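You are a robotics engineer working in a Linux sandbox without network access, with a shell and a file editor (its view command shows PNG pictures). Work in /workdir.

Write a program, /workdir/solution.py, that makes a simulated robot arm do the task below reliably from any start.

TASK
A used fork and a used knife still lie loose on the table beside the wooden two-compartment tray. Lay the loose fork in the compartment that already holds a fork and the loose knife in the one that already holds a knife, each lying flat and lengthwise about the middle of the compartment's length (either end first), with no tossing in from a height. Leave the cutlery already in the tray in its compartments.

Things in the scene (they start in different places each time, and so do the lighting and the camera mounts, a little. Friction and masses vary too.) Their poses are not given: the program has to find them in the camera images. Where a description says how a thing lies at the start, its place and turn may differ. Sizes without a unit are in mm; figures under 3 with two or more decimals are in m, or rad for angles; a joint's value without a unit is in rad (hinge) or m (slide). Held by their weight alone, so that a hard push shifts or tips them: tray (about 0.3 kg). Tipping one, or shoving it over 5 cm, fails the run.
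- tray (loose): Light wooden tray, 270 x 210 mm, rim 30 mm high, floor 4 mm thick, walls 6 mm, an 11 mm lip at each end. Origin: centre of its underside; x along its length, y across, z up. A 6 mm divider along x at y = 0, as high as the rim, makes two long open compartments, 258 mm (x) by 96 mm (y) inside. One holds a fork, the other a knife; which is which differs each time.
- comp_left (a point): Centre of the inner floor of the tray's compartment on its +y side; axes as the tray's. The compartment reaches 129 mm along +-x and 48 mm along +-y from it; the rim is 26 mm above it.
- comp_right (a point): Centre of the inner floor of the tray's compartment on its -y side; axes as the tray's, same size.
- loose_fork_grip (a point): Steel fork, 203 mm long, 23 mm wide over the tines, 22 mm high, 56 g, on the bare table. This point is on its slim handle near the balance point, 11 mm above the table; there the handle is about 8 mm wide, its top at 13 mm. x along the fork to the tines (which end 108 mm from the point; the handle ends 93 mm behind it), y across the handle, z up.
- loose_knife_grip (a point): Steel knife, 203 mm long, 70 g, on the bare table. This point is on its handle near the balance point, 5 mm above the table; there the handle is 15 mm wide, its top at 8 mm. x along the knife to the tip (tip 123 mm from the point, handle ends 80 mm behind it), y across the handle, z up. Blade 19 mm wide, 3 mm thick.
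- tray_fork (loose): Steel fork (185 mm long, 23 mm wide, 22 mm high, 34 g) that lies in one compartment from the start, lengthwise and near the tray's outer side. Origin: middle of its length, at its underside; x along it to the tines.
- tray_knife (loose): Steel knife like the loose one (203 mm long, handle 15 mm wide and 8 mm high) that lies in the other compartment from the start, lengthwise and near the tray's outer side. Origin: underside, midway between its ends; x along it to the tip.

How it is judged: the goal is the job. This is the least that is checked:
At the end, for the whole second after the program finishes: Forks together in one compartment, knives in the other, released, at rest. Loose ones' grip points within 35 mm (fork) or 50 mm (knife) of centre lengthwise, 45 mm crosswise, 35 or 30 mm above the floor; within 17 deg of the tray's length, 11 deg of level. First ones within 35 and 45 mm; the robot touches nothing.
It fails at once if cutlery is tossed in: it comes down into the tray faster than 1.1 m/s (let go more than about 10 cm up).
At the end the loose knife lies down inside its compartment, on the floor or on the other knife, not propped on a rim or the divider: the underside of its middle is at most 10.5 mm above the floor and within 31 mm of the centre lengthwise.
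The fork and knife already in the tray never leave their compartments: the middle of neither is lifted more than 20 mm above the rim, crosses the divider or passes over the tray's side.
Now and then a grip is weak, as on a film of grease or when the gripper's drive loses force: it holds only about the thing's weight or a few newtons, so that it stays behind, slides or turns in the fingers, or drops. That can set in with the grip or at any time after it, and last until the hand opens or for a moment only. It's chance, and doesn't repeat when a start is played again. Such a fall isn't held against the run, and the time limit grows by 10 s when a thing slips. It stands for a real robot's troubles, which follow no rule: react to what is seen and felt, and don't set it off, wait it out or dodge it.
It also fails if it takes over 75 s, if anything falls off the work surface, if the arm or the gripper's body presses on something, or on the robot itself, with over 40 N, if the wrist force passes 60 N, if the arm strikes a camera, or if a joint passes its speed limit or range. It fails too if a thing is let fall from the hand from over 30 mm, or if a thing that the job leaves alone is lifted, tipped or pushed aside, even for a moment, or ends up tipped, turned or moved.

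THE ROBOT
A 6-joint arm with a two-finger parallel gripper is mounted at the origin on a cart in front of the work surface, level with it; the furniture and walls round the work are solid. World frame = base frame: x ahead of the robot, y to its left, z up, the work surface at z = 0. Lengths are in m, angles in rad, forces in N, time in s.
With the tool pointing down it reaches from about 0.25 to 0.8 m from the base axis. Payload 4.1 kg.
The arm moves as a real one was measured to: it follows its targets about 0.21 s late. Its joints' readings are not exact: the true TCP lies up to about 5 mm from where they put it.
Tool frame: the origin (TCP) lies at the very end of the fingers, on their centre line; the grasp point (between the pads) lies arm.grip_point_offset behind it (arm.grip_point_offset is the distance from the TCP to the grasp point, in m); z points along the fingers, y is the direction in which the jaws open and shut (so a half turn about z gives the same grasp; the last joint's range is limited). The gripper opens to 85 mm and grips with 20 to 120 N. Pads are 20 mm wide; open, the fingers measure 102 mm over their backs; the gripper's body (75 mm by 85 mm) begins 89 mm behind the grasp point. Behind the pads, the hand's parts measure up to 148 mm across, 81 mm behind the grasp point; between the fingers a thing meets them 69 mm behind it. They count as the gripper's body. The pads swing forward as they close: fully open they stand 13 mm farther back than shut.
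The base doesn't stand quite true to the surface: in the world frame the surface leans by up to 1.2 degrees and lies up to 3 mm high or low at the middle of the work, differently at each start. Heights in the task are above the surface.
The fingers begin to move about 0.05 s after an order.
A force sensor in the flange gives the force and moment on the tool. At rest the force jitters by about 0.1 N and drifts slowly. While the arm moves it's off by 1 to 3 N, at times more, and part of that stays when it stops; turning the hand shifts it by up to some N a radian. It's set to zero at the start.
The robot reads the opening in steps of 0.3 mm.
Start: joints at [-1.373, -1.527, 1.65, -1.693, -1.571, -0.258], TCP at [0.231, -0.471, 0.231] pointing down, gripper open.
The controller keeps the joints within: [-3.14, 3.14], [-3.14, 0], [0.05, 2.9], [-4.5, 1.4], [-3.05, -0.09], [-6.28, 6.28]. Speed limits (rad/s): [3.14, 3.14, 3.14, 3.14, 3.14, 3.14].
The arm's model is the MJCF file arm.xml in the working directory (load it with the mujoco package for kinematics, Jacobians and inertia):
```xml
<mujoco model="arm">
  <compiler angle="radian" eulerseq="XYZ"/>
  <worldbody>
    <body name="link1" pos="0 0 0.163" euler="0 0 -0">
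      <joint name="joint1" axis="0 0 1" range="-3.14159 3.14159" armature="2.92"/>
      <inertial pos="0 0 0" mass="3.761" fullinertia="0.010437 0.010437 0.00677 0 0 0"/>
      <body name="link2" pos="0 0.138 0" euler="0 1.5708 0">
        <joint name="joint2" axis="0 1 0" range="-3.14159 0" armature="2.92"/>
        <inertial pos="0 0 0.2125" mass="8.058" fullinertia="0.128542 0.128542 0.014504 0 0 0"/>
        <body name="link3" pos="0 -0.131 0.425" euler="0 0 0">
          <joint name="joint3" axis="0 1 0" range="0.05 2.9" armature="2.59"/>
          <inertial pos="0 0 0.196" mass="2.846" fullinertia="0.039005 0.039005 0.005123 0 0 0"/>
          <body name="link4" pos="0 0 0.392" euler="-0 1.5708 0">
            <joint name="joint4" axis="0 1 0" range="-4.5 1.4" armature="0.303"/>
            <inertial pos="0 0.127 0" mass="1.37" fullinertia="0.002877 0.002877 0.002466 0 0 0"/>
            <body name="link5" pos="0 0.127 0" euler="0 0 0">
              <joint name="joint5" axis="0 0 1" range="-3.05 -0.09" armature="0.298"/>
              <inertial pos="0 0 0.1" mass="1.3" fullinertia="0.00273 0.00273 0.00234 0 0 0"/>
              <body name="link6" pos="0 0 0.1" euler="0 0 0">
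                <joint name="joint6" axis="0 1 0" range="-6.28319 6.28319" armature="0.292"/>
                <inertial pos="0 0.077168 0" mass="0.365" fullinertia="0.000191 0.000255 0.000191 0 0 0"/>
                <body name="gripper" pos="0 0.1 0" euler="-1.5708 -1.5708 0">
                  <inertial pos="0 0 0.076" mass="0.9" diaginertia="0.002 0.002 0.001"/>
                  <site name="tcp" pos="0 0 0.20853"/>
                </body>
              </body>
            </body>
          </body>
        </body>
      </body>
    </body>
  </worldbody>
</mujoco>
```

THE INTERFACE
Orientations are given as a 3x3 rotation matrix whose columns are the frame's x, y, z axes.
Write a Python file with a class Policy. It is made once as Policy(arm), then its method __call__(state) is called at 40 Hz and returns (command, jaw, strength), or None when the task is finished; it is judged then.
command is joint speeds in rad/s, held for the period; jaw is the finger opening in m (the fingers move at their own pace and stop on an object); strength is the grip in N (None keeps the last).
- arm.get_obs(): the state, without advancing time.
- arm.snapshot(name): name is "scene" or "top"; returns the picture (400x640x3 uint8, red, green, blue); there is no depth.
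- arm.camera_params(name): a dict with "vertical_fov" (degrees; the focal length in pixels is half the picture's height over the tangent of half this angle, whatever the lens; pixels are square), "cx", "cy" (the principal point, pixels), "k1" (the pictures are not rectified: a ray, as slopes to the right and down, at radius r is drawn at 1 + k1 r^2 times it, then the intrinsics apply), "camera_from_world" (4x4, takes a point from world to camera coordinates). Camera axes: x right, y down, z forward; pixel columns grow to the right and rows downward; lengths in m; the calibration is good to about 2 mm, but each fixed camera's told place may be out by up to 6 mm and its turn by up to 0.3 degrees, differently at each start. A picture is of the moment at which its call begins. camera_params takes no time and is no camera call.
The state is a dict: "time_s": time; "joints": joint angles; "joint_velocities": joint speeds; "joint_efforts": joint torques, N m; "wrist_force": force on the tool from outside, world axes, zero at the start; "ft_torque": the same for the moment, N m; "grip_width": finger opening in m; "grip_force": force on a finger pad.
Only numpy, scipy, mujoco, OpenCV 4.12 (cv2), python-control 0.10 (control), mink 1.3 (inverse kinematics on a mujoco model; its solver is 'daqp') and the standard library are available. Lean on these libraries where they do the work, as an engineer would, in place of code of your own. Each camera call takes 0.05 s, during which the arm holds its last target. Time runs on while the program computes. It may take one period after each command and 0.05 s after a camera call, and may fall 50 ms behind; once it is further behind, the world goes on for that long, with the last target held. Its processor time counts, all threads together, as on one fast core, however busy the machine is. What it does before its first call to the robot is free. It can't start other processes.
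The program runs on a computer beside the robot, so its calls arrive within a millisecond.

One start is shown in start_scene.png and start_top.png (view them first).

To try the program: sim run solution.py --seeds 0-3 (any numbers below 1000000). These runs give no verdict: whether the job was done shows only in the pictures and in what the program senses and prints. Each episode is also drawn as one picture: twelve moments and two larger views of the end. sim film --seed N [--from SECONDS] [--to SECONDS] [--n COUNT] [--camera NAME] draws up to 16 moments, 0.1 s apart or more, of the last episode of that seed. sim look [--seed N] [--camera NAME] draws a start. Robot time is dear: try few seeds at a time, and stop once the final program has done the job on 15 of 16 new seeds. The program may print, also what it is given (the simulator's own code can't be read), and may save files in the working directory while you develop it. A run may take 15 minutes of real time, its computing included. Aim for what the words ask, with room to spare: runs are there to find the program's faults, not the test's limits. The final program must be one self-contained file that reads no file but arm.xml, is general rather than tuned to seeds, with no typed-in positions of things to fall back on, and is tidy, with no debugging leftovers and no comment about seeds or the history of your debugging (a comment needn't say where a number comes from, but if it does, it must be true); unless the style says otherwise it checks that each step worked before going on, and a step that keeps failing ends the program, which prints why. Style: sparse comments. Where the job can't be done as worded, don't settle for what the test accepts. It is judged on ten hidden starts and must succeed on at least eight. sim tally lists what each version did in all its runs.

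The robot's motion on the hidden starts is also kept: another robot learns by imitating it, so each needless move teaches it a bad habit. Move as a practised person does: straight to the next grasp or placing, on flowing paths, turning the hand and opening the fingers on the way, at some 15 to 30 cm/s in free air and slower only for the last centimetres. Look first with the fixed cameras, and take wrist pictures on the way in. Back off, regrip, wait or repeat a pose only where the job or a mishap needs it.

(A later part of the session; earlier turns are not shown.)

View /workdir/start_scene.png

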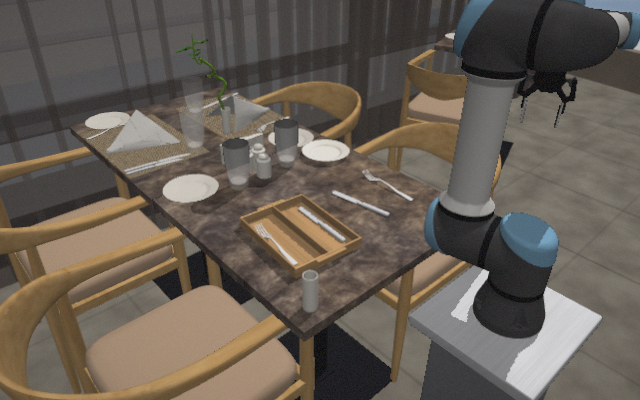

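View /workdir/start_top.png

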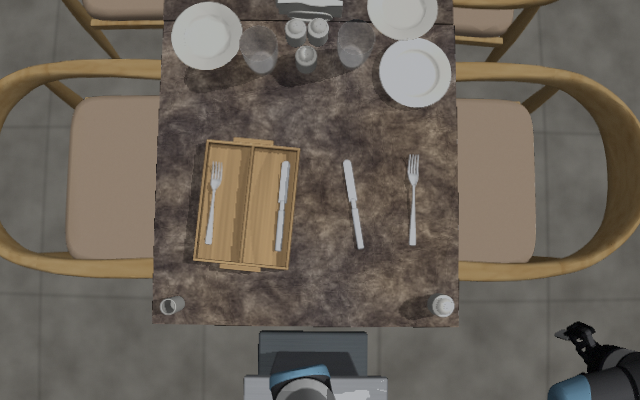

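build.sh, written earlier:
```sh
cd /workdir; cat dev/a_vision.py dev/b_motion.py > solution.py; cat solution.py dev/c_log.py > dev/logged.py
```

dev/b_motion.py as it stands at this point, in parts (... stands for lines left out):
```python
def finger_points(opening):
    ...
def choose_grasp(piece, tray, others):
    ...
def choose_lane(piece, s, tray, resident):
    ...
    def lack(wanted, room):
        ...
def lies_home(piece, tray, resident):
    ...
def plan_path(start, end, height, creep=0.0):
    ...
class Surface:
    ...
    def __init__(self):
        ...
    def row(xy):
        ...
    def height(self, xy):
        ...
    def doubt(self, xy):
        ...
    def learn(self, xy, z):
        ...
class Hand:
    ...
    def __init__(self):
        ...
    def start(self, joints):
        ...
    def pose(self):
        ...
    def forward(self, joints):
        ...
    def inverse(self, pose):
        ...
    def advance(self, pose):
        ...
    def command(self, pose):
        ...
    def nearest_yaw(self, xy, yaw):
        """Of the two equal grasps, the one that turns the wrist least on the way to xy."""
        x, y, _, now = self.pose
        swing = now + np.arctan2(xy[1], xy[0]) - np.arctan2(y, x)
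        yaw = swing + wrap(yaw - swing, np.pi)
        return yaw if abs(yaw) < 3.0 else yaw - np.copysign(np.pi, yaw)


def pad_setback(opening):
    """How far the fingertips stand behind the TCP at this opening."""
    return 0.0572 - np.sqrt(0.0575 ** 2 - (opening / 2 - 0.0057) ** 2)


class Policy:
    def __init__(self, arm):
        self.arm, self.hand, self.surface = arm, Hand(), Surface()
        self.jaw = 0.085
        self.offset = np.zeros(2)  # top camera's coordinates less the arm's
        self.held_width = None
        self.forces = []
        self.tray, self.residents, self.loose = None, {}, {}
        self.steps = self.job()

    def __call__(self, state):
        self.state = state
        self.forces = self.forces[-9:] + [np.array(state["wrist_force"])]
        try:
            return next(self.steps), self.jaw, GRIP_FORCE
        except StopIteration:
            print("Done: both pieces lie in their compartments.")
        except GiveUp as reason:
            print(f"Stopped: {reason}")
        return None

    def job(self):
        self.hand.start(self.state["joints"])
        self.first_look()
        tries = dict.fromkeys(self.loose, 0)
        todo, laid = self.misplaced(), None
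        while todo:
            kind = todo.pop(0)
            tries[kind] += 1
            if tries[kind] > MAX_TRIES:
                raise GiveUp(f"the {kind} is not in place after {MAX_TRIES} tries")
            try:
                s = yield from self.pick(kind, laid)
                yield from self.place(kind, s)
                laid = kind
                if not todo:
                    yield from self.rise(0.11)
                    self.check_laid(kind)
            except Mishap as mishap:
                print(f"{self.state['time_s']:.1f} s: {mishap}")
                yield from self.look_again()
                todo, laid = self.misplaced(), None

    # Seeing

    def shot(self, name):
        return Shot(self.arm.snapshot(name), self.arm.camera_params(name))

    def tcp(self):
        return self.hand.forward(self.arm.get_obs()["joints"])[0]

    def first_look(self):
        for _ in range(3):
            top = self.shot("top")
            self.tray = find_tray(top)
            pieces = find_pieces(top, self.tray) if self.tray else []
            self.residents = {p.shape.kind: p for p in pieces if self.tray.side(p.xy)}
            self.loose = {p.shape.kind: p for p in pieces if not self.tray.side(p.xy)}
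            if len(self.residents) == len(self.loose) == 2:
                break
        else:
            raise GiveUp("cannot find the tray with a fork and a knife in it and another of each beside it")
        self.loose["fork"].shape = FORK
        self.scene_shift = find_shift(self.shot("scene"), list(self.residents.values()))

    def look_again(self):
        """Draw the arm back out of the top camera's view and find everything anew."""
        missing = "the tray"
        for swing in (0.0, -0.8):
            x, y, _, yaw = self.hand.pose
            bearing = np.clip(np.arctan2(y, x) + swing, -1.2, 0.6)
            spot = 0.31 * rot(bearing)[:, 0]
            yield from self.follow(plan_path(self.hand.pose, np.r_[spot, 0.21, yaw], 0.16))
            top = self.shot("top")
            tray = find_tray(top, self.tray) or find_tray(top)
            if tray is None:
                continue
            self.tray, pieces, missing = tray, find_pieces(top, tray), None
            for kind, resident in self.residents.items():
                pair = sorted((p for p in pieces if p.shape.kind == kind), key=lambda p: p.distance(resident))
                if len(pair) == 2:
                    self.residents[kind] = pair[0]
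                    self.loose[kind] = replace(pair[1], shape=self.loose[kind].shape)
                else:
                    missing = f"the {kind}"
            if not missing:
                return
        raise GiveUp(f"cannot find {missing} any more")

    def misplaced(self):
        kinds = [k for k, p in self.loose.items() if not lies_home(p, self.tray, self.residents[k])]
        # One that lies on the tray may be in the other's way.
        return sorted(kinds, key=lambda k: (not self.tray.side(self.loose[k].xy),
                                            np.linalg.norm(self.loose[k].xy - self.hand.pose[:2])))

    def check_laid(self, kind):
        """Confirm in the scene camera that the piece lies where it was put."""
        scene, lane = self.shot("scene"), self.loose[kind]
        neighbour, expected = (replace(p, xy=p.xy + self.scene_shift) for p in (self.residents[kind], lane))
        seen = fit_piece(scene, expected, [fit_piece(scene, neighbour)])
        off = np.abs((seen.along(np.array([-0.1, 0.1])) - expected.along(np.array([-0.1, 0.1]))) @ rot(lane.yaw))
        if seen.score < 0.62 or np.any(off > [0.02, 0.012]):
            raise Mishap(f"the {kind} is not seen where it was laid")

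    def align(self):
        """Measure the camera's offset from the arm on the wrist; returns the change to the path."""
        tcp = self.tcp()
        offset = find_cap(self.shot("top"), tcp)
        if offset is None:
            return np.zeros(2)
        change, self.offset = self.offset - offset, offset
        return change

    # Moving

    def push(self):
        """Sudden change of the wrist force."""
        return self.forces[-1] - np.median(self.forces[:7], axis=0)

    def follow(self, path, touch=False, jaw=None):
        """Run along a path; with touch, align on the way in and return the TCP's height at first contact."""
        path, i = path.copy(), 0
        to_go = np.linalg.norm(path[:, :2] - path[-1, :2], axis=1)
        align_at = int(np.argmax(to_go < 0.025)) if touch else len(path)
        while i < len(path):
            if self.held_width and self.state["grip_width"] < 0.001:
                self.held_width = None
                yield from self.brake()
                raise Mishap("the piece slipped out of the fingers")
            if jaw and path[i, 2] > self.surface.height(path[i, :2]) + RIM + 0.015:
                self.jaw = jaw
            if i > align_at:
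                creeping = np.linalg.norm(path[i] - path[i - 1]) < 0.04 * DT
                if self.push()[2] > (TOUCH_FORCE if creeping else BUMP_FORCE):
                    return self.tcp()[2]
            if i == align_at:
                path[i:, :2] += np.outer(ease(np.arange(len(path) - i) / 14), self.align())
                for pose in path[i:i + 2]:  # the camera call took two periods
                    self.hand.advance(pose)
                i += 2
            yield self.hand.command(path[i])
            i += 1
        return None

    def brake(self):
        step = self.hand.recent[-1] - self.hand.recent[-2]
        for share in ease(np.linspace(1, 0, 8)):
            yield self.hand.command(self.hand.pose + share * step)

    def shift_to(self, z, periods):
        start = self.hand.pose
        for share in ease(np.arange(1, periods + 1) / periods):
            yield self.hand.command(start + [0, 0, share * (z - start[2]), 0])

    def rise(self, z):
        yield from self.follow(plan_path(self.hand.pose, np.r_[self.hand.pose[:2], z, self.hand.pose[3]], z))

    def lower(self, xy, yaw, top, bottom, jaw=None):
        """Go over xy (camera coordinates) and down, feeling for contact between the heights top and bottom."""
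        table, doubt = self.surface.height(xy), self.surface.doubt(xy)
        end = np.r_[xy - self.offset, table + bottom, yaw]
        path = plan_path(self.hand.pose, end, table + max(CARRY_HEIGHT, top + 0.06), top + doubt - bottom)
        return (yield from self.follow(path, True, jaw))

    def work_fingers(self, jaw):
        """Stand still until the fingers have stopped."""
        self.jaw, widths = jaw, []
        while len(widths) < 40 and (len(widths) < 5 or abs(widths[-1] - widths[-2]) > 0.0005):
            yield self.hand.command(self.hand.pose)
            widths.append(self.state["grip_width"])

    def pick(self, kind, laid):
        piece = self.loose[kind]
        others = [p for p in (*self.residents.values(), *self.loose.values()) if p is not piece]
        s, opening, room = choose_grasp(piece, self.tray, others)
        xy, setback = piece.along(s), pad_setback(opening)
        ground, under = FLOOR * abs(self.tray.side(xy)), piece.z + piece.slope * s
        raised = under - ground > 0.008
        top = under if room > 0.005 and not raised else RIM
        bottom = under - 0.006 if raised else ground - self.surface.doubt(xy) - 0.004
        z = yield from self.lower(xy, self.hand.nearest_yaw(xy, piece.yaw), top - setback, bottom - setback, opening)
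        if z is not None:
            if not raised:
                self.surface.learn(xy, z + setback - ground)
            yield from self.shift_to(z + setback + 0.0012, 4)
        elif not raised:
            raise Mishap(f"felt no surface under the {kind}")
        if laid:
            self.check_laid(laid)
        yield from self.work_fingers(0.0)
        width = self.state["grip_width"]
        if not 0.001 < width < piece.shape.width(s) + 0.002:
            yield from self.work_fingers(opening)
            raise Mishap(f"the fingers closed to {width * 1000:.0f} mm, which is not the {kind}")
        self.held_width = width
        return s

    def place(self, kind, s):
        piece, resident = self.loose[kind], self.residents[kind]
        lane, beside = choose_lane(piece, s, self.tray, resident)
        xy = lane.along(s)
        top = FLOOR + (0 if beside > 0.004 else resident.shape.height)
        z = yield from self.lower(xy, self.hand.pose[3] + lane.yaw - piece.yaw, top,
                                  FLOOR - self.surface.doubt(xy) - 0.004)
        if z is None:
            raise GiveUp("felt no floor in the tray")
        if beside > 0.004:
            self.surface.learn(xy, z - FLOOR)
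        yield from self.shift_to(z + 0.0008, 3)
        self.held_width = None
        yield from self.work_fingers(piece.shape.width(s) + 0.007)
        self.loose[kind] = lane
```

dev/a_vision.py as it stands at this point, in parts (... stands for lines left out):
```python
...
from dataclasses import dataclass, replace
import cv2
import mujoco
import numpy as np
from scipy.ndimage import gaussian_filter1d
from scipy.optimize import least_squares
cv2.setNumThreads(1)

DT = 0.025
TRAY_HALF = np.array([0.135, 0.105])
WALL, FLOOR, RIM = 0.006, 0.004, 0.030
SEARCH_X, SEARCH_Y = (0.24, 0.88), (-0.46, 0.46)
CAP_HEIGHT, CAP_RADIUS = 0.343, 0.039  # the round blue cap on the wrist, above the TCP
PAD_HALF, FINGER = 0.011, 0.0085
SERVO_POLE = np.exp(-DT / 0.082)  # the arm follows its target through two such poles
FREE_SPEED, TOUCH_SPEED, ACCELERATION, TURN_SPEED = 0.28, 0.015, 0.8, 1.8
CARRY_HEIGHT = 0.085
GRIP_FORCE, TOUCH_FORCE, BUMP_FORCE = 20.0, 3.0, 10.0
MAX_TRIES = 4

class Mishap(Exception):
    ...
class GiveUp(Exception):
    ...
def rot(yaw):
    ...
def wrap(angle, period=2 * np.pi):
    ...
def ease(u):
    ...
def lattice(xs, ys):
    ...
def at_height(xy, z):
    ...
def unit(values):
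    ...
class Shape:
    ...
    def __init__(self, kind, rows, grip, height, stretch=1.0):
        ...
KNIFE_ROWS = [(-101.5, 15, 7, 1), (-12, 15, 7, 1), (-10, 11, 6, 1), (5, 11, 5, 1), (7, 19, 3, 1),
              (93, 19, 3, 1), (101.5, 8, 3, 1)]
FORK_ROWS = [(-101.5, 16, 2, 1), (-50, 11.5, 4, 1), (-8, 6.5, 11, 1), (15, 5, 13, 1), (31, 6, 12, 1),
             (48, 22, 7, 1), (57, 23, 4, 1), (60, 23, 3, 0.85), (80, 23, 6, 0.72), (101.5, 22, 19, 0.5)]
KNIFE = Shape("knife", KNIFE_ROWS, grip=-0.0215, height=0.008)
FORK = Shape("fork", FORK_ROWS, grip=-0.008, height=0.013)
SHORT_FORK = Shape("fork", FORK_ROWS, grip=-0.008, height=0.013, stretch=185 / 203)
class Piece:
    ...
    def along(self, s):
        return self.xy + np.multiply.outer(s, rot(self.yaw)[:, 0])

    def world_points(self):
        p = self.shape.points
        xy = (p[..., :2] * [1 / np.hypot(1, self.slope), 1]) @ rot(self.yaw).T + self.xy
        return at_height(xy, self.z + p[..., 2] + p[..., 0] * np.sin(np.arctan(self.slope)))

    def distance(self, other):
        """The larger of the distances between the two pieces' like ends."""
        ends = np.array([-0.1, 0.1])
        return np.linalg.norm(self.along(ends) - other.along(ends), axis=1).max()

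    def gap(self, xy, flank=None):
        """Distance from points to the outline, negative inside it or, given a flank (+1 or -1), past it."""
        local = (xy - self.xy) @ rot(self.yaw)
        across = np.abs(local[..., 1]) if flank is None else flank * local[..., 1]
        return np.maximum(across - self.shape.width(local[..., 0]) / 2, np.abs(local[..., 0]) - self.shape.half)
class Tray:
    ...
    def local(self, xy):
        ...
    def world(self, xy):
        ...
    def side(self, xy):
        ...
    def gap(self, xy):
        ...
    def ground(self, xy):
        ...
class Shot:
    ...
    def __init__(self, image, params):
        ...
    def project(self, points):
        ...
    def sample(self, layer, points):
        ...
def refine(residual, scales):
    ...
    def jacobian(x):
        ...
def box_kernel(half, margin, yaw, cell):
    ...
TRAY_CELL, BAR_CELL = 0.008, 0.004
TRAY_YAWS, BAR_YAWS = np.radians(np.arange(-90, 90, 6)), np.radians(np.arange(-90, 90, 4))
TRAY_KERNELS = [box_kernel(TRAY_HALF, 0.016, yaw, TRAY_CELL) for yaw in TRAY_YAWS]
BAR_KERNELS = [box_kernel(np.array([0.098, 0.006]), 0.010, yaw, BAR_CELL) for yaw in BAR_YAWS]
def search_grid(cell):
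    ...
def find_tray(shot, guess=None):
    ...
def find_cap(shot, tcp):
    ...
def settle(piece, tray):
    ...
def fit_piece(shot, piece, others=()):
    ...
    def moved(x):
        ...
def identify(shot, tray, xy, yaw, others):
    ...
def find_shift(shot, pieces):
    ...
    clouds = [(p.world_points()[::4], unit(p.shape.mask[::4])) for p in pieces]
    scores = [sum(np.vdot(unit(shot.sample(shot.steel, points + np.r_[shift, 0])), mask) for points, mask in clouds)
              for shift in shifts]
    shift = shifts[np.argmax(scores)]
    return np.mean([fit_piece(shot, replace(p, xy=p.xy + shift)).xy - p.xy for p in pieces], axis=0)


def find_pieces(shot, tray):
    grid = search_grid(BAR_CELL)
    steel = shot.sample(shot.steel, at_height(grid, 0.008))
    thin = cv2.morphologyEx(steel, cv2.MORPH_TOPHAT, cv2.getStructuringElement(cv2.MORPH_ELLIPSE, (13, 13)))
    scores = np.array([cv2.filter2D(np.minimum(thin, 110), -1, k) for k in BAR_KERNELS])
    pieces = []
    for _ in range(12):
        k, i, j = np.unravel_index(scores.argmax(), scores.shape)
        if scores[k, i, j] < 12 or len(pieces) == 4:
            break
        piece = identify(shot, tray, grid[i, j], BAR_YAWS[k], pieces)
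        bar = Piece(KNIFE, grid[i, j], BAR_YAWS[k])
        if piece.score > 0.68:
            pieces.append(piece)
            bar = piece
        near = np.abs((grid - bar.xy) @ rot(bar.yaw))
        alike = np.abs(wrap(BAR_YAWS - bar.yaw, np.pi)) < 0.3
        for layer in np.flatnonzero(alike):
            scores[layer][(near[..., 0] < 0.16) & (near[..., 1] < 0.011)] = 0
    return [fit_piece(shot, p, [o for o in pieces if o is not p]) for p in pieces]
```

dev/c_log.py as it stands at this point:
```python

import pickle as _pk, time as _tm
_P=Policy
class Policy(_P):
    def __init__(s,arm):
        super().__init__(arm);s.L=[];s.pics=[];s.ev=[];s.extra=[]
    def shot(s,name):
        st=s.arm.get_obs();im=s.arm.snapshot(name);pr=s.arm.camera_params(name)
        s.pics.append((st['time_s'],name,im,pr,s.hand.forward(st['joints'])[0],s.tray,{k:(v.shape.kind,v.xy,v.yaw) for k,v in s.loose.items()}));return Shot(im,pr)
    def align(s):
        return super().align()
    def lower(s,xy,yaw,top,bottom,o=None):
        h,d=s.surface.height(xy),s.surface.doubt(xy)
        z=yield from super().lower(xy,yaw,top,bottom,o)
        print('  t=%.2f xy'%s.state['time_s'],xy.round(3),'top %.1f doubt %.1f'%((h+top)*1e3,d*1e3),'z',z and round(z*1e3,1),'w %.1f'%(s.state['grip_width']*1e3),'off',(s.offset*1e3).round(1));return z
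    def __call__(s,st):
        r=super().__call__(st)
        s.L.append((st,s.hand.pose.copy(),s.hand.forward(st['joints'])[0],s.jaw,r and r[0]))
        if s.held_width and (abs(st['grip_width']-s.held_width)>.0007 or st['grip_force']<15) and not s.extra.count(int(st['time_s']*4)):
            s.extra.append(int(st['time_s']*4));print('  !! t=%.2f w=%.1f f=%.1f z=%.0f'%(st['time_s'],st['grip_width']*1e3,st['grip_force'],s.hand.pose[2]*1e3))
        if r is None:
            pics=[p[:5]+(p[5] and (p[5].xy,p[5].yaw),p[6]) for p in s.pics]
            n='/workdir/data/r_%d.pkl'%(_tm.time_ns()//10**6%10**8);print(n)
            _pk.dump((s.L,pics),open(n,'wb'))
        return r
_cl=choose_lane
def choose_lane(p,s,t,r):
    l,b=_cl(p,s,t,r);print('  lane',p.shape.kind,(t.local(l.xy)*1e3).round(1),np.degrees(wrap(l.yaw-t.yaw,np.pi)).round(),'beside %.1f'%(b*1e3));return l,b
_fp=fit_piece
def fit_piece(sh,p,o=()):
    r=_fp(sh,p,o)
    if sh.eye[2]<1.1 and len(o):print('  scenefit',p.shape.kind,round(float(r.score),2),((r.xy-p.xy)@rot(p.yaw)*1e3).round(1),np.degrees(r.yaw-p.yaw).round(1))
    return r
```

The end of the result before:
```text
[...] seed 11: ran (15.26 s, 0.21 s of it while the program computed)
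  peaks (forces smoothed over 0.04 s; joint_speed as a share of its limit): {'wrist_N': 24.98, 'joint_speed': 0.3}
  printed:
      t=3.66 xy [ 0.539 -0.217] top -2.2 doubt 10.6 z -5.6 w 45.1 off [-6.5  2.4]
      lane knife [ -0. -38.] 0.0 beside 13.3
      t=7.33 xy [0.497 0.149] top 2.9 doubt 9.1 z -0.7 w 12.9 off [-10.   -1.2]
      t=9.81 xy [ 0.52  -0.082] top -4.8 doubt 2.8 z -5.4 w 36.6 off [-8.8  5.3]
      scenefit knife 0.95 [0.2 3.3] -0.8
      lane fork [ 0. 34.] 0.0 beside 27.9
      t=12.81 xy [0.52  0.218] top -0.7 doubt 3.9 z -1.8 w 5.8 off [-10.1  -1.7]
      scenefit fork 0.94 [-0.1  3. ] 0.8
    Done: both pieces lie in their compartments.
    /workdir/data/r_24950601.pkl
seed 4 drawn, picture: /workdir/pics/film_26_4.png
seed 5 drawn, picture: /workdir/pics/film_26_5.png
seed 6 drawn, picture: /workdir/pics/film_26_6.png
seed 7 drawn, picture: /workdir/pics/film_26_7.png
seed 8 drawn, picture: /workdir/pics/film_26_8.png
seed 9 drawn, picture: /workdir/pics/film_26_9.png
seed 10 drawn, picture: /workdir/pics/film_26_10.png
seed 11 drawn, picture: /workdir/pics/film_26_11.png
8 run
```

```bash
cd /workdir; cat > dev/tr.py <<'E'
import sys,pickle,numpy as np
L,P=pickle.load(open(sys.argv[1],'rb'))
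for st,p,a,j,c in L:
    if float(sys.argv[2])<st['time_s']<float(sys.argv[3]):print('%.3f'%st['time_s'],(a*1e3).round(1),st['wrist_force'].round(1),j,'w %.1f f %.1f'%(st['grip_width']*1e3,st['grip_force']))
E
python dev/tr.py data/r_24928844.pkl 4.2 5; echo; python dev/tr.py data/r_24934461.pkl 9.85 10.6; sim film --seed 6 --from 9.8 --to 11.3 --n 16
```

View /workdir/pics/film_26_5.png

```text
4.217 [ 563.5 -239.8   -5.7] [-1.1 -2.   0. ] 0.0 w 30.5 f 0.0
4.242 [ 563.4 -239.7   -5.9] [-1.1 -1.7 -0.2] 0.0 w 26.8 f 0.0
4.267 [ 563.4 -239.7   -6. ] [-1.3 -1.7 -0.3] 0.0 w 23.1 f 0.0
4.292 [ 563.3 -239.7   -6. ] [-1.3 -1.7 -0.2] 0.0 w 19.3 f 0.0
4.317 [ 563.3 -239.7   -6. ] [-1.4 -1.9 -0.3] 0.0 w 15.6 f 0.0
4.342 [ 563.3 -239.7   -6. ] [-1.2 -1.7  0.1] 0.0 w 11.9 f 0.0
4.367 [ 563.3 -239.7   -6. ] [-1.2 -1.7 -0.1] 0.0 w 8.1 f 0.1
4.392 [ 563.3 -239.7   -6. ] [-1.4 -1.7  1.2] 0.0 w 5.8 f 21.5
4.417 [ 563.4 -239.7   -6. ] [-1.2 -1.7  0.6] 0.0 w 5.8 f 20.9
4.442 [ 563.4 -239.7   -6. ] [-1.2 -1.9  0.5] 0.0 w 5.8 f 20.9
4.467 [ 563.4 -239.7   -6. ] [-1.2 -1.8  0.6] 0.0 w 5.8 f 20.9
4.492 [ 563.4 -239.7   -6. ] [-1.4 -1.6  0.4] 0.0 w 5.8 f 20.9
4.517 [ 563.3 -239.7   -5.9] [-1.2 -1.8 -0.4] 0.0 w 5.8 f 20.8
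4.542 [ 563.3 -239.6   -5.8] [-1.2 -1.7 -1. ] 0.0 w 5.8 f 20.7
4.567 [ 563.2 -239.6   -5.5] [-1.2 -1.7 -1. ] 0.0 w 5.8 f 20.7
4.592 [ 563.2 -239.6   -4.9] [-0.9 -2.2 -1.4] 0.0 w 5.8 f 20.7
4.617 [ 563.1 -239.5   -3.9] [-0.9 -1.5 -1.6] 0.0 w 5.8 f 20.7
4.642 [ 563.1 -239.5   -2.5] [-0.9 -1.4 -2. ] 0.0 w 7.1 f 6.8
4.667 [ 5.631e+02 -2.395e+02 -5.000e-01] [-0.8 -1.3 -1.6] 0.0 w 7.8 f 1.5
4.692 [ 563.1 -239.5    2. ] [-1.  -1.3 -1.5] 0.0 w 7.8 f 1.4
4.717 [ 563.1 -239.5    5.1] [-1.3 -1.3 -1.1] 0.0 w 7.5 f 0.1
4.742 [ 563.1 -239.6    8.6] [-1.  -0.8 -0.7] 0.0 w 2.4 f 0.0
4.767 [ 563.2 -239.6   12.6] [-2.  -1.7 -1.3] 0.0 w 0.3 f 0.0
4.792 [ 563.3 -239.6   17.1] [-2.  -2.1 -1.6] 0.0 w 0.0 f 0.0
4.817 [ 563.4 -239.7   22. ] [-1.7 -1.2 -2. ] 0.0 w 0.0 f 0.0
4.842 [ 563.5 -239.7   27.1] [-2.  -1.  -0.2] 0.0 w 0.0 f 0.0
4.867 [ 563.7 -239.8   32.2] [-2.2 -1.2  0.4] 0.0 w 0.0 f 0.0
4.892 [ 563.8 -239.9   36.8] [-1.8 -0.9  0.6] 0.0 w 0.0 f 0.0
4.917 [ 564.  -240.    40.5] [-1.4 -1.3  1.5] 0.0 w 0.0 f 0.0
4.942 [ 564.1 -240.    43.1] [-1.5 -1.2  2.1] 0.0 w 0.0 f 0.0
4.967 [ 564.1 -240.    44.6] [-1.5 -1.2  1.7] 0.0 w 0.0 f 0.0
4.992 [ 564.  -239.9   45.2] [-1.4 -1.6  0.9] 0.0 w 0.0 f 0.0

9.867 [ 6.079e+02 -1.265e+02  2.000e-01] [-3.8 -0.5  0.2] 0.0 w 34.2 f 0.0
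9.892 [ 6.079e+02 -1.264e+02 -2.000e-01] [-3.9 -0.4 -0.5] 0.0 w 30.5 f 0.0
9.917 [ 6.078e+02 -1.264e+02 -4.000e-01] [-4.  -0.4 -0.4] 0.0 w 26.8 f 0.0
9.942 [ 6.077e+02 -1.264e+02 -5.000e-01] [-3.8 -0.5 -0.3] 0.0 w 23.1 f 0.0
9.967 [ 6.077e+02 -1.264e+02 -5.000e-01] [-3.8 -0.4  0. ] 0.0 w 19.3 f 0.0
9.992 [ 6.077e+02 -1.264e+02 -4.000e-01] [-3.8 -0.4 -0. ] 0.0 w 15.6 f 0.0
10.017 [ 6.077e+02 -1.264e+02 -3.000e-01] [-3.5 -0.4  0. ] 0.0 w 11.9 f 0.0
10.042 [ 6.077e+02 -1.264e+02 -3.000e-01] [-3.4  0.5 -0.3] 0.0 w 8.1 f 1.1
10.067 [ 6.078e+02 -1.264e+02 -2.000e-01] [-3.5  0.1  0.5] 0.0 w 5.8 f 21.7
10.092 [ 6.078e+02 -1.264e+02 -2.000e-01] [-4.  -0.3 -0.3] 0.0 w 5.8 f 20.9
10.117 [ 6.077e+02 -1.264e+02 -1.000e-01] [-3.8 -0.3 -0.3] 0.0 w 5.8 f 20.9
10.142 [ 6.077e+02 -1.264e+02 -1.000e-01] [-3.7 -0.3 -0.5] 0.0 w 5.8 f 20.9
10.167 [ 6.077e+02 -1.264e+02 -1.000e-01] [-3.9 -0.3 -0.4] 0.0 w 5.8 f 20.9
10.192 [ 607.7 -126.4   -0. ] [-3.8 -0.4 -0.4] 0.0 w 5.8 f 20.9
10.217 [ 6.076e+02 -1.264e+02  1.000e-01] [-3.5 -0.4 -0.5] 0.0 w 5.8 f 20.9
10.242 [ 6.076e+02 -1.263e+02  5.000e-01] [-3.7 -0.6 -0.9] 0.0 w 5.8 f 20.8
10.267 [ 607.6 -126.3    1.1] [-3.6 -0.4 -1.5] 0.0 w 5.8 f 20.8
10.292 [ 607.5 -126.3    2.1] [-3.7 -0.8 -1.7] 0.0 w 5.8 f 20.7
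10.317 [ 607.5 -126.3    3.5] [-4.1 -0.8 -1.6] 0.0 w 7.1 f 6.7
10.342 [ 607.4 -126.3    5.6] [-3.9 -0.7 -1.5] 0.0 w 7.8 f 1.2
10.367 [ 607.5 -126.3    8.1] [-4.3 -0.5 -1.8] 0.0 w 7.8 f 1.1
10.392 [ 607.5 -126.3   11.1] [-4.3 -0.8 -2. ] 0.0 w 7.1 f 0.7
10.417 [ 607.6 -126.3   14.6] [-4.4 -0.6 -1.3] 0.0 w 2.4 f 0.0
10.442 [ 607.6 -126.4   18.6] [-3.6 -0.5 -1.9] 0.0 w 0.3 f 0.0
10.467 [ 607.7 -126.4   23.1] [-3.6 -0.1 -1. ] 0.0 w 0.0 f 0.0
10.492 [ 607.8 -126.3   28. ] [-3.9  0.1 -1. ] 0.0 w 0.0 f 0.0
10.517 [ 607.9 -126.3   33.1] [-3.3 -0.3 -0.1] 0.0 w 0.0 f 0.0
10.542 [ 608.1 -126.3   38.1] [-2.8  0.1  0.3] 0.0 w 0.0 f 0.0
10.567 [ 608.3 -126.4   42.6] [-3.5 -1.2  1.7] 0.0 w 0.0 f 0.0
10.592 [ 608.4 -126.4   46.3] [-3.7 -1.4  2.2] 0.0 w 0.0 f 0.0
picture: /workdir/pics/part_0_6.png
```

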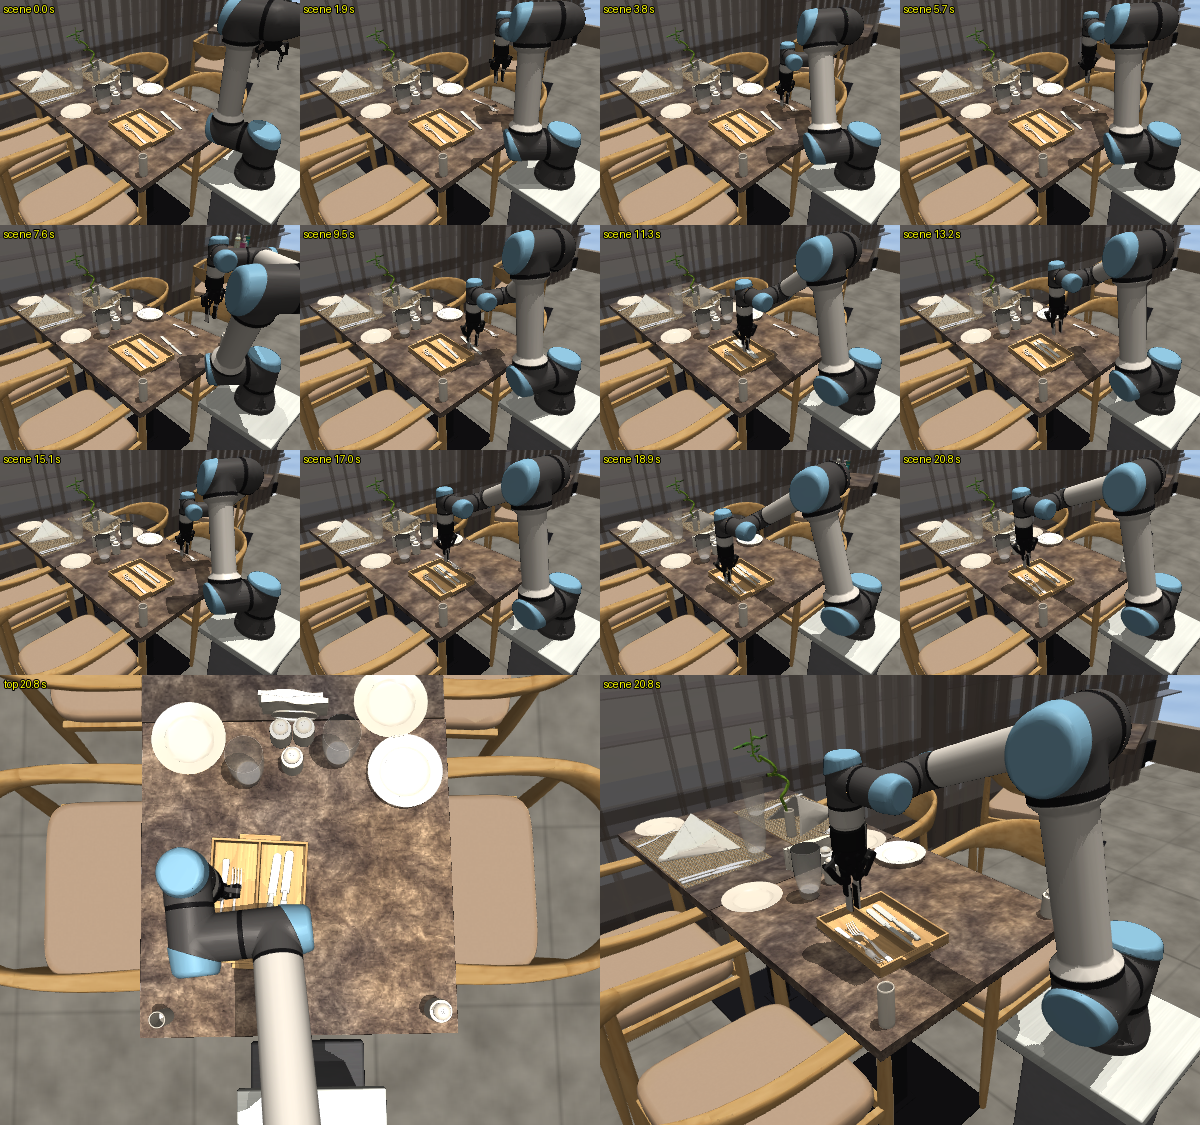

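```bash
cd /workdir; python - <<'E'
p='/workdir/dev/b_motion.py';s=open(p).read()
s=s[:s.index("class Policy:")]+'''class Policy:
    def __init__(self, arm):
        self.arm, self.hand, self.surface = arm, Hand(), Surface()
        self.jaw = 0.085
        self.offset = np.zeros(2)  # top camera's coordinates less the arm's
        self.scene_shift = np.zeros(2)  # scene camera's coordinates less the top camera's
        self.tray, self.residents, self.loose, self.unseen = None, {}, {}, []
        self.state, self.forces = None, []
        self.grip = None
        self.steps = self.job()

    def __call__(self, state):
        self.state = state
        self.forces = self.forces[-9:] + [state["wrist_force"][2]]
        if self.grip:
            self.grip.feel(state, self.tcp())
        try:
            return next(self.steps), self.jaw, GRIP_FORCE
        except StopIteration:
            print("Done: both pieces lie in their compartments.")
        except GiveUp as reason:
            print(f"Stopped: {reason}.")
        return None

    def note(self, text):
        print(f"{self.state['time_s']:.1f} s: {text}")

    def job(self):
        self.hand.start(self.state["joints"])
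        self.first_look()
        tries = dict.fromkeys(self.loose, 0)
        todo, laid, again = self.misplaced(), None, False
        while todo:
            kind = todo[0]
            tries[kind] += 1
            if tries[kind] > MAX_TRIES:
                raise GiveUp(f"the {kind} is not in place after {MAX_TRIES} tries")
            try:
                s = yield from self.pick(kind, laid, again)
                again = not (yield from self.place(kind, s))
                laid = None if again else todo.pop(0)
                if not todo:
                    yield from self.rise(0.11)
                    self.check_laid(kind)
            except Mishap as mishap:
                self.note(mishap)
                yield from self.look_again()
                todo, laid, again = self.misplaced(), None, False
        if self.unseen:
            raise GiveUp(f"cannot see the {' and the '.join(self.unseen)} any more")

    def shot(self, name):
        return Shot(self.arm.snapshot(name), self.arm.camera_params(name))

    def tcp(self):
        return self.hand.forward(self.state["joints"])[0]

    def first_look(self):
        for _ in range(3):
            top = self.shot("top")
            self.tray = find_tray(top)
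            pieces = find_pieces(top, self.tray)[::-1] if self.tray else []
            self.residents = {p.shape.kind: p for p in pieces if self.tray.side(p.xy)}
            self.loose = {p.shape.kind: p for p in pieces if not self.tray.side(p.xy)}
            if len(self.residents) == len(self.loose) == 2:
                self.loose["fork"].shape = FORK
                self.scene_shift = find_shift(self.shot("scene"), list(self.residents.values()))
                return
        raise GiveUp("cannot find the tray with a fork and a knife in it and another of each beside it")

    def look_again(self):
        """Draw the arm back out of the top camera's view and find everything anew."""
        for swing in (0.0, -0.8):
            x, y, _, yaw = self.hand.pose
            bearing = np.clip(np.arctan2(y, x) + swing, -1.2, 0.6)
            yield from self.follow(plan_path(self.hand.pose, np.r_[0.31 * rot(bearing)[:, 0], 0.21, yaw], 0.16))
            top = self.shot("top")
            self.tray = find_tray(top, self.tray) or find_tray(top) or self.tray
            pieces, self.unseen = find_pieces(top, self.tray), []
            for kind, resident in self.residents.items():
                pair = sorted([p for p in pieces if p.shape.kind == kind][:2], key=resident.distance)
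                if len(pair) == 2:
                    self.residents[kind] = pair[0]
                    self.loose[kind] = replace(pair[1], shape=self.loose[kind].shape)
                else:
                    self.unseen.append(kind)
            if not self.unseen:
                return

    def misplaced(self):
        """Kinds still to be moved, nearest first, but one lying on the tray before one on the table."""
        kinds = [kind for kind, piece in self.loose.items()
                 if kind not in self.unseen and not lies_home(piece, self.tray, self.residents[kind])]
        return sorted(kinds, key=lambda kind: (not self.tray.side(self.loose[kind].xy),
                                               np.linalg.norm(self.loose[kind].xy - self.hand.pose[:2])))

    def check_laid(self, kind):
        """Confirm in the scene camera that the piece lies where it was put."""
        scene, lane = self.shot("scene"), self.loose[kind]
        neighbour, expected = (replace(p, xy=p.xy + self.scene_shift) for p in (self.residents[kind], lane))
        seen = fit_piece(scene, expected, [fit_piece(scene, neighbour)])
        off = np.abs((seen.ends() - expected.ends()) @ rot(lane.yaw))
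        if seen.score < 0.62 or np.any(off > [0.015, 0.012]):
            raise Mishap(f"the {kind} is not seen where it was laid")

    def align(self):
        """Measure the top camera's offset from the arm on the wrist; returns the change to the path."""
        offset = find_cap(self.shot("top"), self.tcp())
        if offset is None:
            return np.zeros(2)
        change, self.offset = self.offset - offset, offset
        return change

    def follow(self, path, touch=False, jaw=None):
        """Run along a path until it ends or the grip changes, opening to jaw once above the rim.

        With touch, align on the way in, stop at contact and return the TCP's height there.
        """
        path, i, free_force = path.copy(), 0, self.forces[-1]
        to_go = np.linalg.norm(path[:, :2] - path[-1, :2], axis=1)
        align_at = int(np.argmax(to_go < 0.025)) if touch else len(path)
        firmness = self.grip and self.grip.firmness
        while i < len(path):
            if self.grip and self.grip.firmness != firmness:
                yield from self.brake()
                break
            if jaw and path[i, 2] > self.surface.height(path[i, :2]) + RIM + 0.015:
                self.jaw = jaw
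            if i > align_at and path[i, 2] < path[i - 1, 2]:
                creeping = path[i - 1, 2] - path[i, 2] < 0.04 * DT
                jump = self.forces[-1] - np.median(self.forces[:7])
                if jump > (TOUCH_FORCE if creeping else BUMP_FORCE) or self.forces[-1] - free_force > 2 * BUMP_FORCE:
                    return self.tcp()[2]
            if i == align_at and to_go[0] > 0.025:
                path[i:, :2] += np.outer(ease(np.arange(len(path) - i) / 14), self.align())
                for pose in path[i:i + 2]:  # the camera call took two periods
                    self.hand.advance(pose)
                i += 2
            yield self.hand.command(path[i])
            i += 1
        return None

    def brake(self):
        step = self.hand.recent[-1] - self.hand.recent[-2]
        for share in ease(np.linspace(1, 0, 8 if step[2] >= 0 else 4)):
            yield self.hand.command(self.hand.pose + share * step)

    def shift_to(self, z, periods):
        start = self.hand.pose
        for share in ease(np.arange(1, periods + 1) / periods):
            yield self.hand.command(start + [0, 0, share * (z - start[2]), 0])

    def rise(self, z):
        yield from self.follow(plan_path(self.hand.pose, np.r_[self.hand.pose[:2], z, self.hand.pose[3]], z))

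    def lower(self, xy, yaw, top, bottom, jaw=None):
        """Go over xy (top camera's coordinates) and down, feeling for contact from top to bottom above the table."""
        table, start = self.surface.height(xy), self.hand.pose
        end = np.r_[xy - self.offset, table + bottom, yaw]
        travel = np.linalg.norm(end[:2] - start[:2]) + 0.1 * abs(yaw - start[3])
        height = min(table + max(CARRY_HEIGHT, top + 0.055), start[2] + 8 * travel)
        path = plan_path(start, end, height, creep=top + self.surface.doubt(xy) - bottom)
        return (yield from self.follow(path, True, jaw))

    def work_fingers(self, jaw):
        """Stand still until the fingers have stopped."""
        self.jaw, widths = jaw, []
        while len(widths) < 40 and (len(widths) < 5 or abs(widths[-1] - widths[-2]) > 0.0005):
            yield self.hand.command(self.hand.pose)
            widths.append(self.state["grip_width"])

    def pick(self, kind, laid, again):
        """Grip a piece with the fingertips just clear of what it lies on; returns the place along it."""
        piece = self.loose[kind]
        others = [p for p in (*self.residents.values(), *self.loose.values()) if p is not piece]
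        s, opening, room = choose_grasp(piece, self.tray, others)
        xy, setback = piece.along(s), pad_setback(opening)
        ground, under = FLOOR * abs(self.tray.side(xy)), piece.z + piece.slope * s
        raised = under - ground > 0.008
        if raised or room < 0.005:
            top = max(RIM, under)
        else:
            top = under + again * piece.shape.height
        bottom = under - 0.006 if raised else ground - self.surface.doubt(xy) - 0.004
        if again:
            yield from self.work_fingers(opening)
        z = yield from self.lower(xy, self.hand.nearest_yaw(xy, piece.yaw), top - setback, bottom - setback, opening)
        if z is not None:
            if not raised:
                self.surface.learn(xy, z + setback - ground)
            yield from self.shift_to(z + setback + 0.0012, 4)
        elif not raised:
            raise Mishap(f"felt no surface under the {kind}")
        if laid:
            self.check_laid(laid)
        yield from self.work_fingers(0.0)
        width = self.state["grip_width"]
        if not EMPTY_WIDTH < width < piece.shape.width(s) + 0.003:
            yield from self.work_fingers(opening)
            raise Mishap(f"the fingers closed to {width * 1000:.0f} mm, which is not the {kind}")
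        self.grip = Grip(width, self.tcp())
        return s

    def place(self, kind, s):
        """Carry the held piece to its lane and lay it down; False if it stayed behind where it lay."""
        piece, resident, grip, start = self.loose[kind], self.residents[kind], self.grip, self.tcp()
        lane, finger_room = choose_lane(piece, s, self.tray, resident)
        xy, yaw = lane.along(s), self.hand.pose[3] + lane.yaw - piece.yaw
        table, doubt = self.surface.height(xy), self.surface.doubt(xy)
        top = FLOOR if finger_room > 0.004 else FLOOR + resident.shape.height
        for _ in range(4):
            z = yield from self.lower(xy, yaw, top, FLOOR - doubt - 0.004)
            if grip.firmness == "lost" or (z is not None and z < table + RIM + doubt):
                break
            if z is None and grip.firmness == "firm":
                raise GiveUp("felt no floor in the tray")
            # The piece may hang askew: meet the floor slowly, so that it turns level between the fingers.
            self.note(f"the {kind} has shifted in the fingers")
            top = RIM + 0.01 if z is None else z - table
            if z is not None:
                yield from self.shift_to(z + 0.001, 4)
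        self.grip = None
        if grip.firmness == "lost":
            if np.linalg.norm(grip.last_held - start) < 0.025 and not piece.z:
                self.note(f"the {kind} stayed behind")
                return False
            if np.linalg.norm(grip.last_held - np.r_[xy - self.offset, table + FLOOR]) > 0.02:
                raise Mishap(f"the {kind} slipped out of the fingers")
        else:
            if z is not None:
                if top == FLOOR:
                    self.surface.learn(xy, z - FLOOR)
                yield from self.shift_to(z + 0.0008, 3)
            yield from self.work_fingers(max(piece.shape.width(s), self.state["grip_width"]) + 0.007)
        self.loose[kind] = lane
        return True
'''
s=s.replace('''def pad_setback(''','''class Grip:
    """What the fingers feel of a held piece: firm, loosened at some time, or lost."""

    def __init__(self, width, tcp):
        self.width, self.last_held, self.firmness = width, tcp, "firm"

    def feel(self, state, tcp):
        if state["grip_width"] < EMPTY_WIDTH:
            self.firmness = "lost"
        elif self.firmness != "lost":
            self.last_held = tcp
            if state["grip_force"] < GRIP_FORCE / 2 or abs(state["grip_width"] - self.width) > 0.001:
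                self.firmness = "loosened"


def pad_setback(''')
open(p,'w').write(s)
p='/workdir/dev/a_vision.py';s=open(p).read()
s=s.replace("PAD_HALF, FINGER = 0.011, 0.0085","PAD_HALF, FINGER, EMPTY_WIDTH = 0.011, 0.0085, 0.001")
s=s.replace('''    def distance(self, other):
        """The larger of the distances between the two pieces' like ends."""
        ends = np.array([-0.1, 0.1])
        return np.linalg.norm(self.along(ends) - other.along(ends), axis=1).max()
''','''    def ends(self):
        return self.along(np.array([-1, 1]) * self.shape.half)

    def distance(self, other):
        return np.linalg.norm(self.ends() - other.ends(), axis=1).max()
''')
s=s.replace('''def find_pieces(shot, tray):
''','''def find_pieces(shot, tray):
    """All the cutlery in the top picture, best match first."""
''')
s=s.replace("if scores[k, i, j] < 12 or len(pieces) == 4:","if scores[k, i, j] < 12 or sum(p.score > 0.85 for p in pieces) == 4:")
s=s.replace('''    return [fit_piece(shot, p, [o for o in pieces if o is not p]) for p in pieces]
''','''    return sorted(pieces, key=lambda p: -p.score)
''')
open(p,'w').write(s)
p='/workdir/dev/c_log.py';s=open(p).read()
s=s.replace("s.held_width and (abs(st['grip_width']-s.held_width)>.0007","s.grip and (abs(st['grip_width']-s.grip.width)>.0007")
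s=s.replace("        if r is None:\n","        if r is not None: r=s.tamper(st,r)\n        if r is None:\n").replace("    def __call__","    def tamper(s,st,r): return r\n    def __call__")
s+='''_fps=find_pieces
def find_pieces(sh,t):
    r=_fps(sh,t);print('  seen',[(p.shape.kind,(t.local(p.xy)*1e3).round().tolist(),round(np.degrees(wrap(p.yaw-t.yaw))),round(p.z*1e3),round(float(p.score),2)) for p in r]);return r
_cg=choose_grasp
def choose_grasp(p,t,o):
    r=_cg(p,t,o)
    if p.z or r[2]<.011:print('  grasp',(np.array(r)*1e3).round(1))
    return r
'''
open(p,'w').write(s)
E
cat > dev/d_drop.py <<'E'
_L=Policy
class Policy(_L):
    # test only: lets each piece go once over the tray, to exercise the recovery
    fired=None
    def tamper(s,st,r):
        if s.fired is None:
            s.fired={};s.until=0;s.rng=np.random.default_rng(int(s.tray.xy[0]*1e5));s.at={k:s.rng.uniform(-.125,.0) for k in s.loose}
        if s.grip:
            k='fork' if s.grip.width<.009 else 'knife';y=s.tray.local(s.tcp()[:2])[1]
            if k not in s.fired and y>min(s.at[k],s.tray.side(s.residents[k].xy)*.05-.035):
                s.fired[k]=1;s.until=st['time_s']+.2;print('  DROP',k,round(y,3))
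        return (r[0],.03,r[2]) if st['time_s']<s.until else r
E
echo 'cat dev/logged.py dev/d_drop.py > dev/drop.py' >> dev/build.sh; sh dev/build.sh; sim run dev/drop.py --seeds 12-15
```

```text
seed 12: ran (17.25 s, 0.57 s of it while the program computed)
  peaks (forces smoothed over 0.04 s; joint_speed as a share of its limit): {'wrist_N': 21.4, 'joint_speed': 0.25}
  printed:
      seen [('knife', [-3.0, 75.0], 0, 4, 0.99), ('fork', [7.0, -76.0], -1, 4, 0.98), ('knife', [28.0, -328.0], -7, 0, 0.98), ('fork', [-119.0, -407.0], 168, 0, 0.97)]
      t=3.35 xy [ 0.485 -0.18 ] top -1.1 doubt 10.2 z -0.6 w 36.6 off [-2.3  7.7]
      lane fork [  0. -34.] 0.0 beside 25.6
      DROP fork -0.084
      !! t=5.70 w=8.1 f=0.2 z=59
      !! t=5.75 w=15.3 f=0.0 z=55
      t=5.80 xy [0.641 0.181] top 4.1 doubt 9.8 z None w 23.1 off [-3.   5.6]
    5.8 s: the fork has shifted in the fingers
      !! t=6.00 w=3.7 f=0.0 z=64
      t=6.22 xy [0.641 0.181] top 40.1 doubt 9.8 z None w 0.0 off [-3.   5.6]
    6.2 s: the fork slipped out of the fingers
      seen [('knife', [-3.0, 75.0], 1, 4, 0.99), ('fork', [7.0, -76.0], -1, 4, 0.98), ('knife', [28.0, -328.0], -7, 0, 0.97), ('fork', [4.0, -23.0], 176, 4, 0.96)]
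      t=11.09 xy [ 0.611 -0.108] top -1.9 doubt 5.0 z -1.2 w 45.1 off [-3.   6.6]
      lane knife [-0. 38.] 0.0 beside 12.6
      DROP knife -0.04
      !! t=13.19 w=15.6 f=0.0 z=77
      !! t=13.27 w=26.4 f=0.0 z=75
      t=13.29 xy [0.618 0.256] top 4.8 doubt 9.9 z None w 29.2 off [-3.   6.6]
    13.3 s: the knife has shifted in the fingers
      !! t=13.52 w=9.2 f=0.0 z=87
      !! t=13.77 w=0.0 f=0.0 z=101
      t=13.79 xy [0.618 0.256] top 40.8 doubt 9.9 z None w 0.0 off [-3.   6.6]
    13.8 s: the knife slipped out of the fingers
      seen [('knife', [-3.0, 75.0], 1, 4, 0.99), ('fork', [7.0, -76.0], -1, 4, 0.98), ('knife', [6.0, 18.0], -3, 4, 0.96), ('fork', [4.0, -23.0], 176, 4, 0.96)]
    Done: both pieces lie in their compartments.
    /workdir/data/r_25106140.pkl
seed 13: ran (17.15 s, 0.57 s of it while the program computed)
  peaks (forces smoothed over 0.04 s; joint_speed as a share of its limit): {'wrist_N': 27.29, 'joint_speed': 0.25}
  printed:
      seen [('knife', [-8.0, 79.0], 1, 4, 0.98), ('fork', [8.0, -76.0], -1, 4, 0.98), ('knife', [-52.0, -423.0], -5, 0, 0.97), ('fork', [-22.0, -270.0], 5, 0, 0.97)]
      t=3.54 xy [ 0.498 -0.206] top -2.2 doubt 10.5 z -4.8 w 45.1 off [1.4 5.3]
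      lane knife [ 0. 39.] 0.0 beside 14.9
      DROP knife 0.006
      !! t=6.17 w=15.6 f=0.0 z=56
      t=6.27 xy [0.584 0.249] top 3.6 doubt 11.0 z None w 29.2 off [0.4 5.4]
    6.3 s: the knife has shifted in the fingers
      !! t=6.27 w=29.2 f=0.0 z=52
      !! t=6.52 w=9.2 f=0.0 z=53
      t=6.69 xy [0.584 0.249] top 39.6 doubt 11.0 z None w 0.0 off [0.4 5.4]
    6.7 s: the knife slipped out of the fingers
      seen [('knife', [-8.0, 79.0], 1, 4, 0.98), ('knife', [1.0, 34.0], 5, 4, 0.98), ('fork', [8.0, -76.0], -1, 4, 0.98), ('fork', [-22.0, -270.0], 5, 0, 0.97)]
      t=11.47 xy [ 0.552 -0.059] top -2.8 doubt 4.8 z -3.6 w 36.6 off [-0.3  5.5]
      lane fork [  0. -34.] 0.0 beside 23.8
      DROP fork -0.084
      !! t=13.28 w=7.8 f=0.1 z=57
      t=13.38 xy [0.592 0.176] top 2.2 doubt 6.5 z None w 22.7 off [0.1 4.8]
    13.4 s: the fork has shifted in the fingers
      !! t=13.50 w=14.6 f=0.0 z=56
      t=13.70 xy [0.592 0.176] top 38.2 doubt 6.5 z None w 0.0 off [0.1 4.8]
    13.7 s: the fork slipped out of the fingers
      seen [('knife', [-8.0, 79.0], 1, 4, 0.98), ('knife', [1.0, 34.0], 5, 4, 0.98), ('fork', [8.0, -76.0], -1, 4, 0.98), ('fork', [-5.0, -26.0], 2, 4, 0.97)]
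    Done: both pieces lie in their compartments.
    /workdir/data/r_25108179.pkl
seed 14: ran (21.32 s, 0.57 s of it while the program computed)
  peaks (forces smoothed over 0.04 s; joint_speed as a share of its limit): {'wrist_N': 19.52, 'joint_speed': 0.25}
  printed:
      seen [('knife', [-1.0, -77.0], -1, 4, 0.98), ('fork', [2.0, 77.0], 0, 4, 0.98), ('knife', [-26.0, -249.0], -8, 0, 0.97), ('fork', [-52.0, -380.0], -16, 0, 0.96)]
      t=3.58 xy [ 0.575 -0.199] top -1.1 doubt 10.3 z -1.6 w 36.6 off [-0.7  9.6]
      lane fork [ 0. 34.] 0.0 beside 25.8
      DROP fork -0.063
      !! t=5.81 w=8.1 f=0.2 z=80
      t=5.91 xy [0.581 0.216] top 3.9 doubt 10.3 z None w 22.7 off [-0.7  9.6]
    5.9 s: the fork has shifted in the fingers
      !! t=6.01 w=27.5 f=0.0 z=80
      !! t=6.26 w=0.0 f=0.0 z=97
      t=6.41 xy [0.581 0.216] top 39.9 doubt 10.3 z None w 0.0 off [-0.7  9.6]
    6.4 s: the fork slipped out of the fingers
      seen [('fork', [2.0, 77.0], 0, 4, 0.98), ('knife', [-26.0, -250.0], -8, 0, 0.97), ('fork', [-8.0, -47.0], -8, 4, 0.97), ('knife', [-0.0, -77.0], -2, 4, 0.93)]
      grasp [-8.  18.5  6. ]
      t=11.12 xy [0.581 0.137] top 4.0 doubt 8.5 z 1.3 w 18.6 off [-5.   8.9]
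      lane fork [ 0. 34.] 0.0 beside 25.4
      t=13.12 xy [0.581 0.217] top 0.8 doubt 4.0 z 1.6 w 5.1 off [-4.7  9.3]
      t=15.70 xy [ 0.573 -0.066] top -3.5 doubt 2.7 z -3.4 w 45.1 off [-2.8  9.9]
      scenefit fork 0.62 [-1.8  0.4] 0.2
      lane knife [  0. -38.] 0.0 beside 13.9
      DROP knife -0.091
      !! t=17.45 w=15.6 f=0.0 z=55
      !! t=17.50 w=22.7 f=0.0 z=52
      t=17.55 xy [0.575 0.144] top 1.7 doubt 2.5 z None w 29.2 off [-4.2  9.4]
    17.6 s: the knife has shifted in the fingers
      !! t=17.75 w=5.4 f=0.0 z=58
      t=17.90 xy [0.575 0.144] top 37.7 doubt 2.5 z None w 0.0 off [-4.2  9.4]
    17.9 s: the knife slipped out of the fingers
      seen [('knife', [-0.0, -77.0], -2, 4, 0.98), ('knife', [1.0, -22.0], 6, 4, 0.98), ('fork', [2.0, 76.0], 0, 4, 0.98), ('fork', [-1.0, 34.0], 0, 4, 0.96)]
    Done: both pieces lie in their compartments.
    /workdir/data/r_25110829.pkl
seed 15: ran (33.99 s, 1.72 s of it while the program computed)
  peaks (forces smoothed over 0.04 s; joint_speed as a share of its limit): {'wrist_N': 26.58, 'joint_speed': 0.25}
  printed:
      seen [('knife', [-0.0, -75.0], 1, 4, 0.98), ('fork', [1.0, 76.0], -1, 4, 0.97), ('knife', [6.0, -426.0], 2, 0, 0.97), ('fork', [78.0, -281.0], 4, 0, 0.97)]
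      t=3.98 xy [ 0.508 -0.213] top -2.2 doubt 10.6 z -10.2 w 45.1 off [0. 0.]
      lane knife [ -0. -38.] 0.0 beside 13.4
      DROP knife -0.085
      !! t=6.33 w=15.6 f=0.0 z=57
      t=6.42 xy [0.555 0.173] top 1.7 doubt 9.4 z None w 29.2 off [-3.   1.1]
    6.4 s: the knife has shifted in the fingers
      !! t=6.50 w=24.1 f=0.0 z=55
      !! t=6.75 w=0.0 f=0.0 z=73
      t=6.88 xy [0.555 0.173] top 37.7 doubt 9.4 z None w 0.0 off [-3.   1.1]
    6.9 s: the knife slipped out of the fingers
      seen [('knife', [-0.0, -76.0], 1, 4, 0.98), ('knife', [-1.0, -24.0], 0, 4, 0.98), ('fork', [1.0, 76.0], -1, 4, 0.97), ('fork', [78.0, -281.0], 4, 0, 0.97)]
      t=11.53 xy [ 0.612 -0.081] top -6.5 doubt 5.2 z -6.8 w 36.6 off [-3.   1.1]
      lane fork [-0. 34.] 0.0 beside 24.9
      DROP fork -0.118
      !! t=13.20 w=8.1 f=0.1 z=83
      !! t=13.25 w=15.3 f=0.0 z=83
      t=13.30 xy [0.578 0.242] top 2.3 doubt 8.6 z None w 22.7 off [-3.   1.1]
    13.3 s: the fork has shifted in the fingers
      !! t=13.50 w=12.9 f=0.0 z=89
      !! t=13.75 w=0.0 f=0.0 z=94
      t=13.80 xy [0.578 0.242] top 38.3 doubt 8.6 z None w 0.0 off [-3.   1.1]
    13.8 s: the fork slipped out of the fingers
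      seen [('knife', [0.0, -76.0], 2, 4, 0.98), ('fork', [2.0, 75.0], -1, 4, 0.97), ('fork', [25.0, -33.0], -7, 4, 0.95), ('knife', [-1.0, -21.0], 5, 4, 0.84)]
      grasp [-33.   39.5  -6.3]
      t=18.34 xy [0.57  0.179] top 26.0 doubt 7.5 z 26.4 w 39.3 off [-5.3  4.8]
    19.2 s: the fingers closed to 0 mm, which is not the fork
      seen [('knife', [-0.0, -76.0], 2, 4, 0.98), ('fork', [1.0, 75.0], -1, 4, 0.98), ('fork', [25.0, -33.0], -7, 4, 0.95), ('knife', [-1.0, -21.0], 5, 4, 0.84)]
      grasp [-33.   39.5  -6.1]
      t=23.93 xy [0.57  0.179] top 26.0 doubt 7.5 z 26.4 w 39.3 off [-5.1  5. ]
    24.8 s: the fingers closed to 0 mm, which is not the fork
      seen [('knife', [0.0, -76.0], 2, 4, 0.98), ('fork', [2.0, 75.0], -1, 4, 0.98), ('fork', [26.0, -33.0], -7, 4, 0.95), ('knife', [-1.0, -21.0], 5, 4, 0.84)]
      grasp [-33.   39.5  -6.3]
      t=29.49 xy [0.57  0.179] top 26.0 doubt 7.5 z 26.4 w 39.3 off [-5.1  5. ]
    30.3 s: the fingers closed to 0 mm, which is not the fork
      seen [('knife', [-0.0, -76.0], 2, 4, 0.98), ('fork', [2.0, 75.0], -1, 4, 0.97), ('fork', [25.0, -33.0], -7, 4, 0.95), ('knife', [-1.0, -21.0], 5, 4, 0.84)]
    Stopped: the fork is not in place after 4 tries.
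    /workdir/data/r_25127516.pkl
seed 12 drawn, picture: /workdir/pics/film_30_12.png
seed 13 drawn, picture: /workdir/pics/film_30_13.png
seed 14 drawn, picture: /workdir/pics/film_30_14.png
seed 15 drawn, picture: /workdir/pics/film_30_15.png
4 run
```

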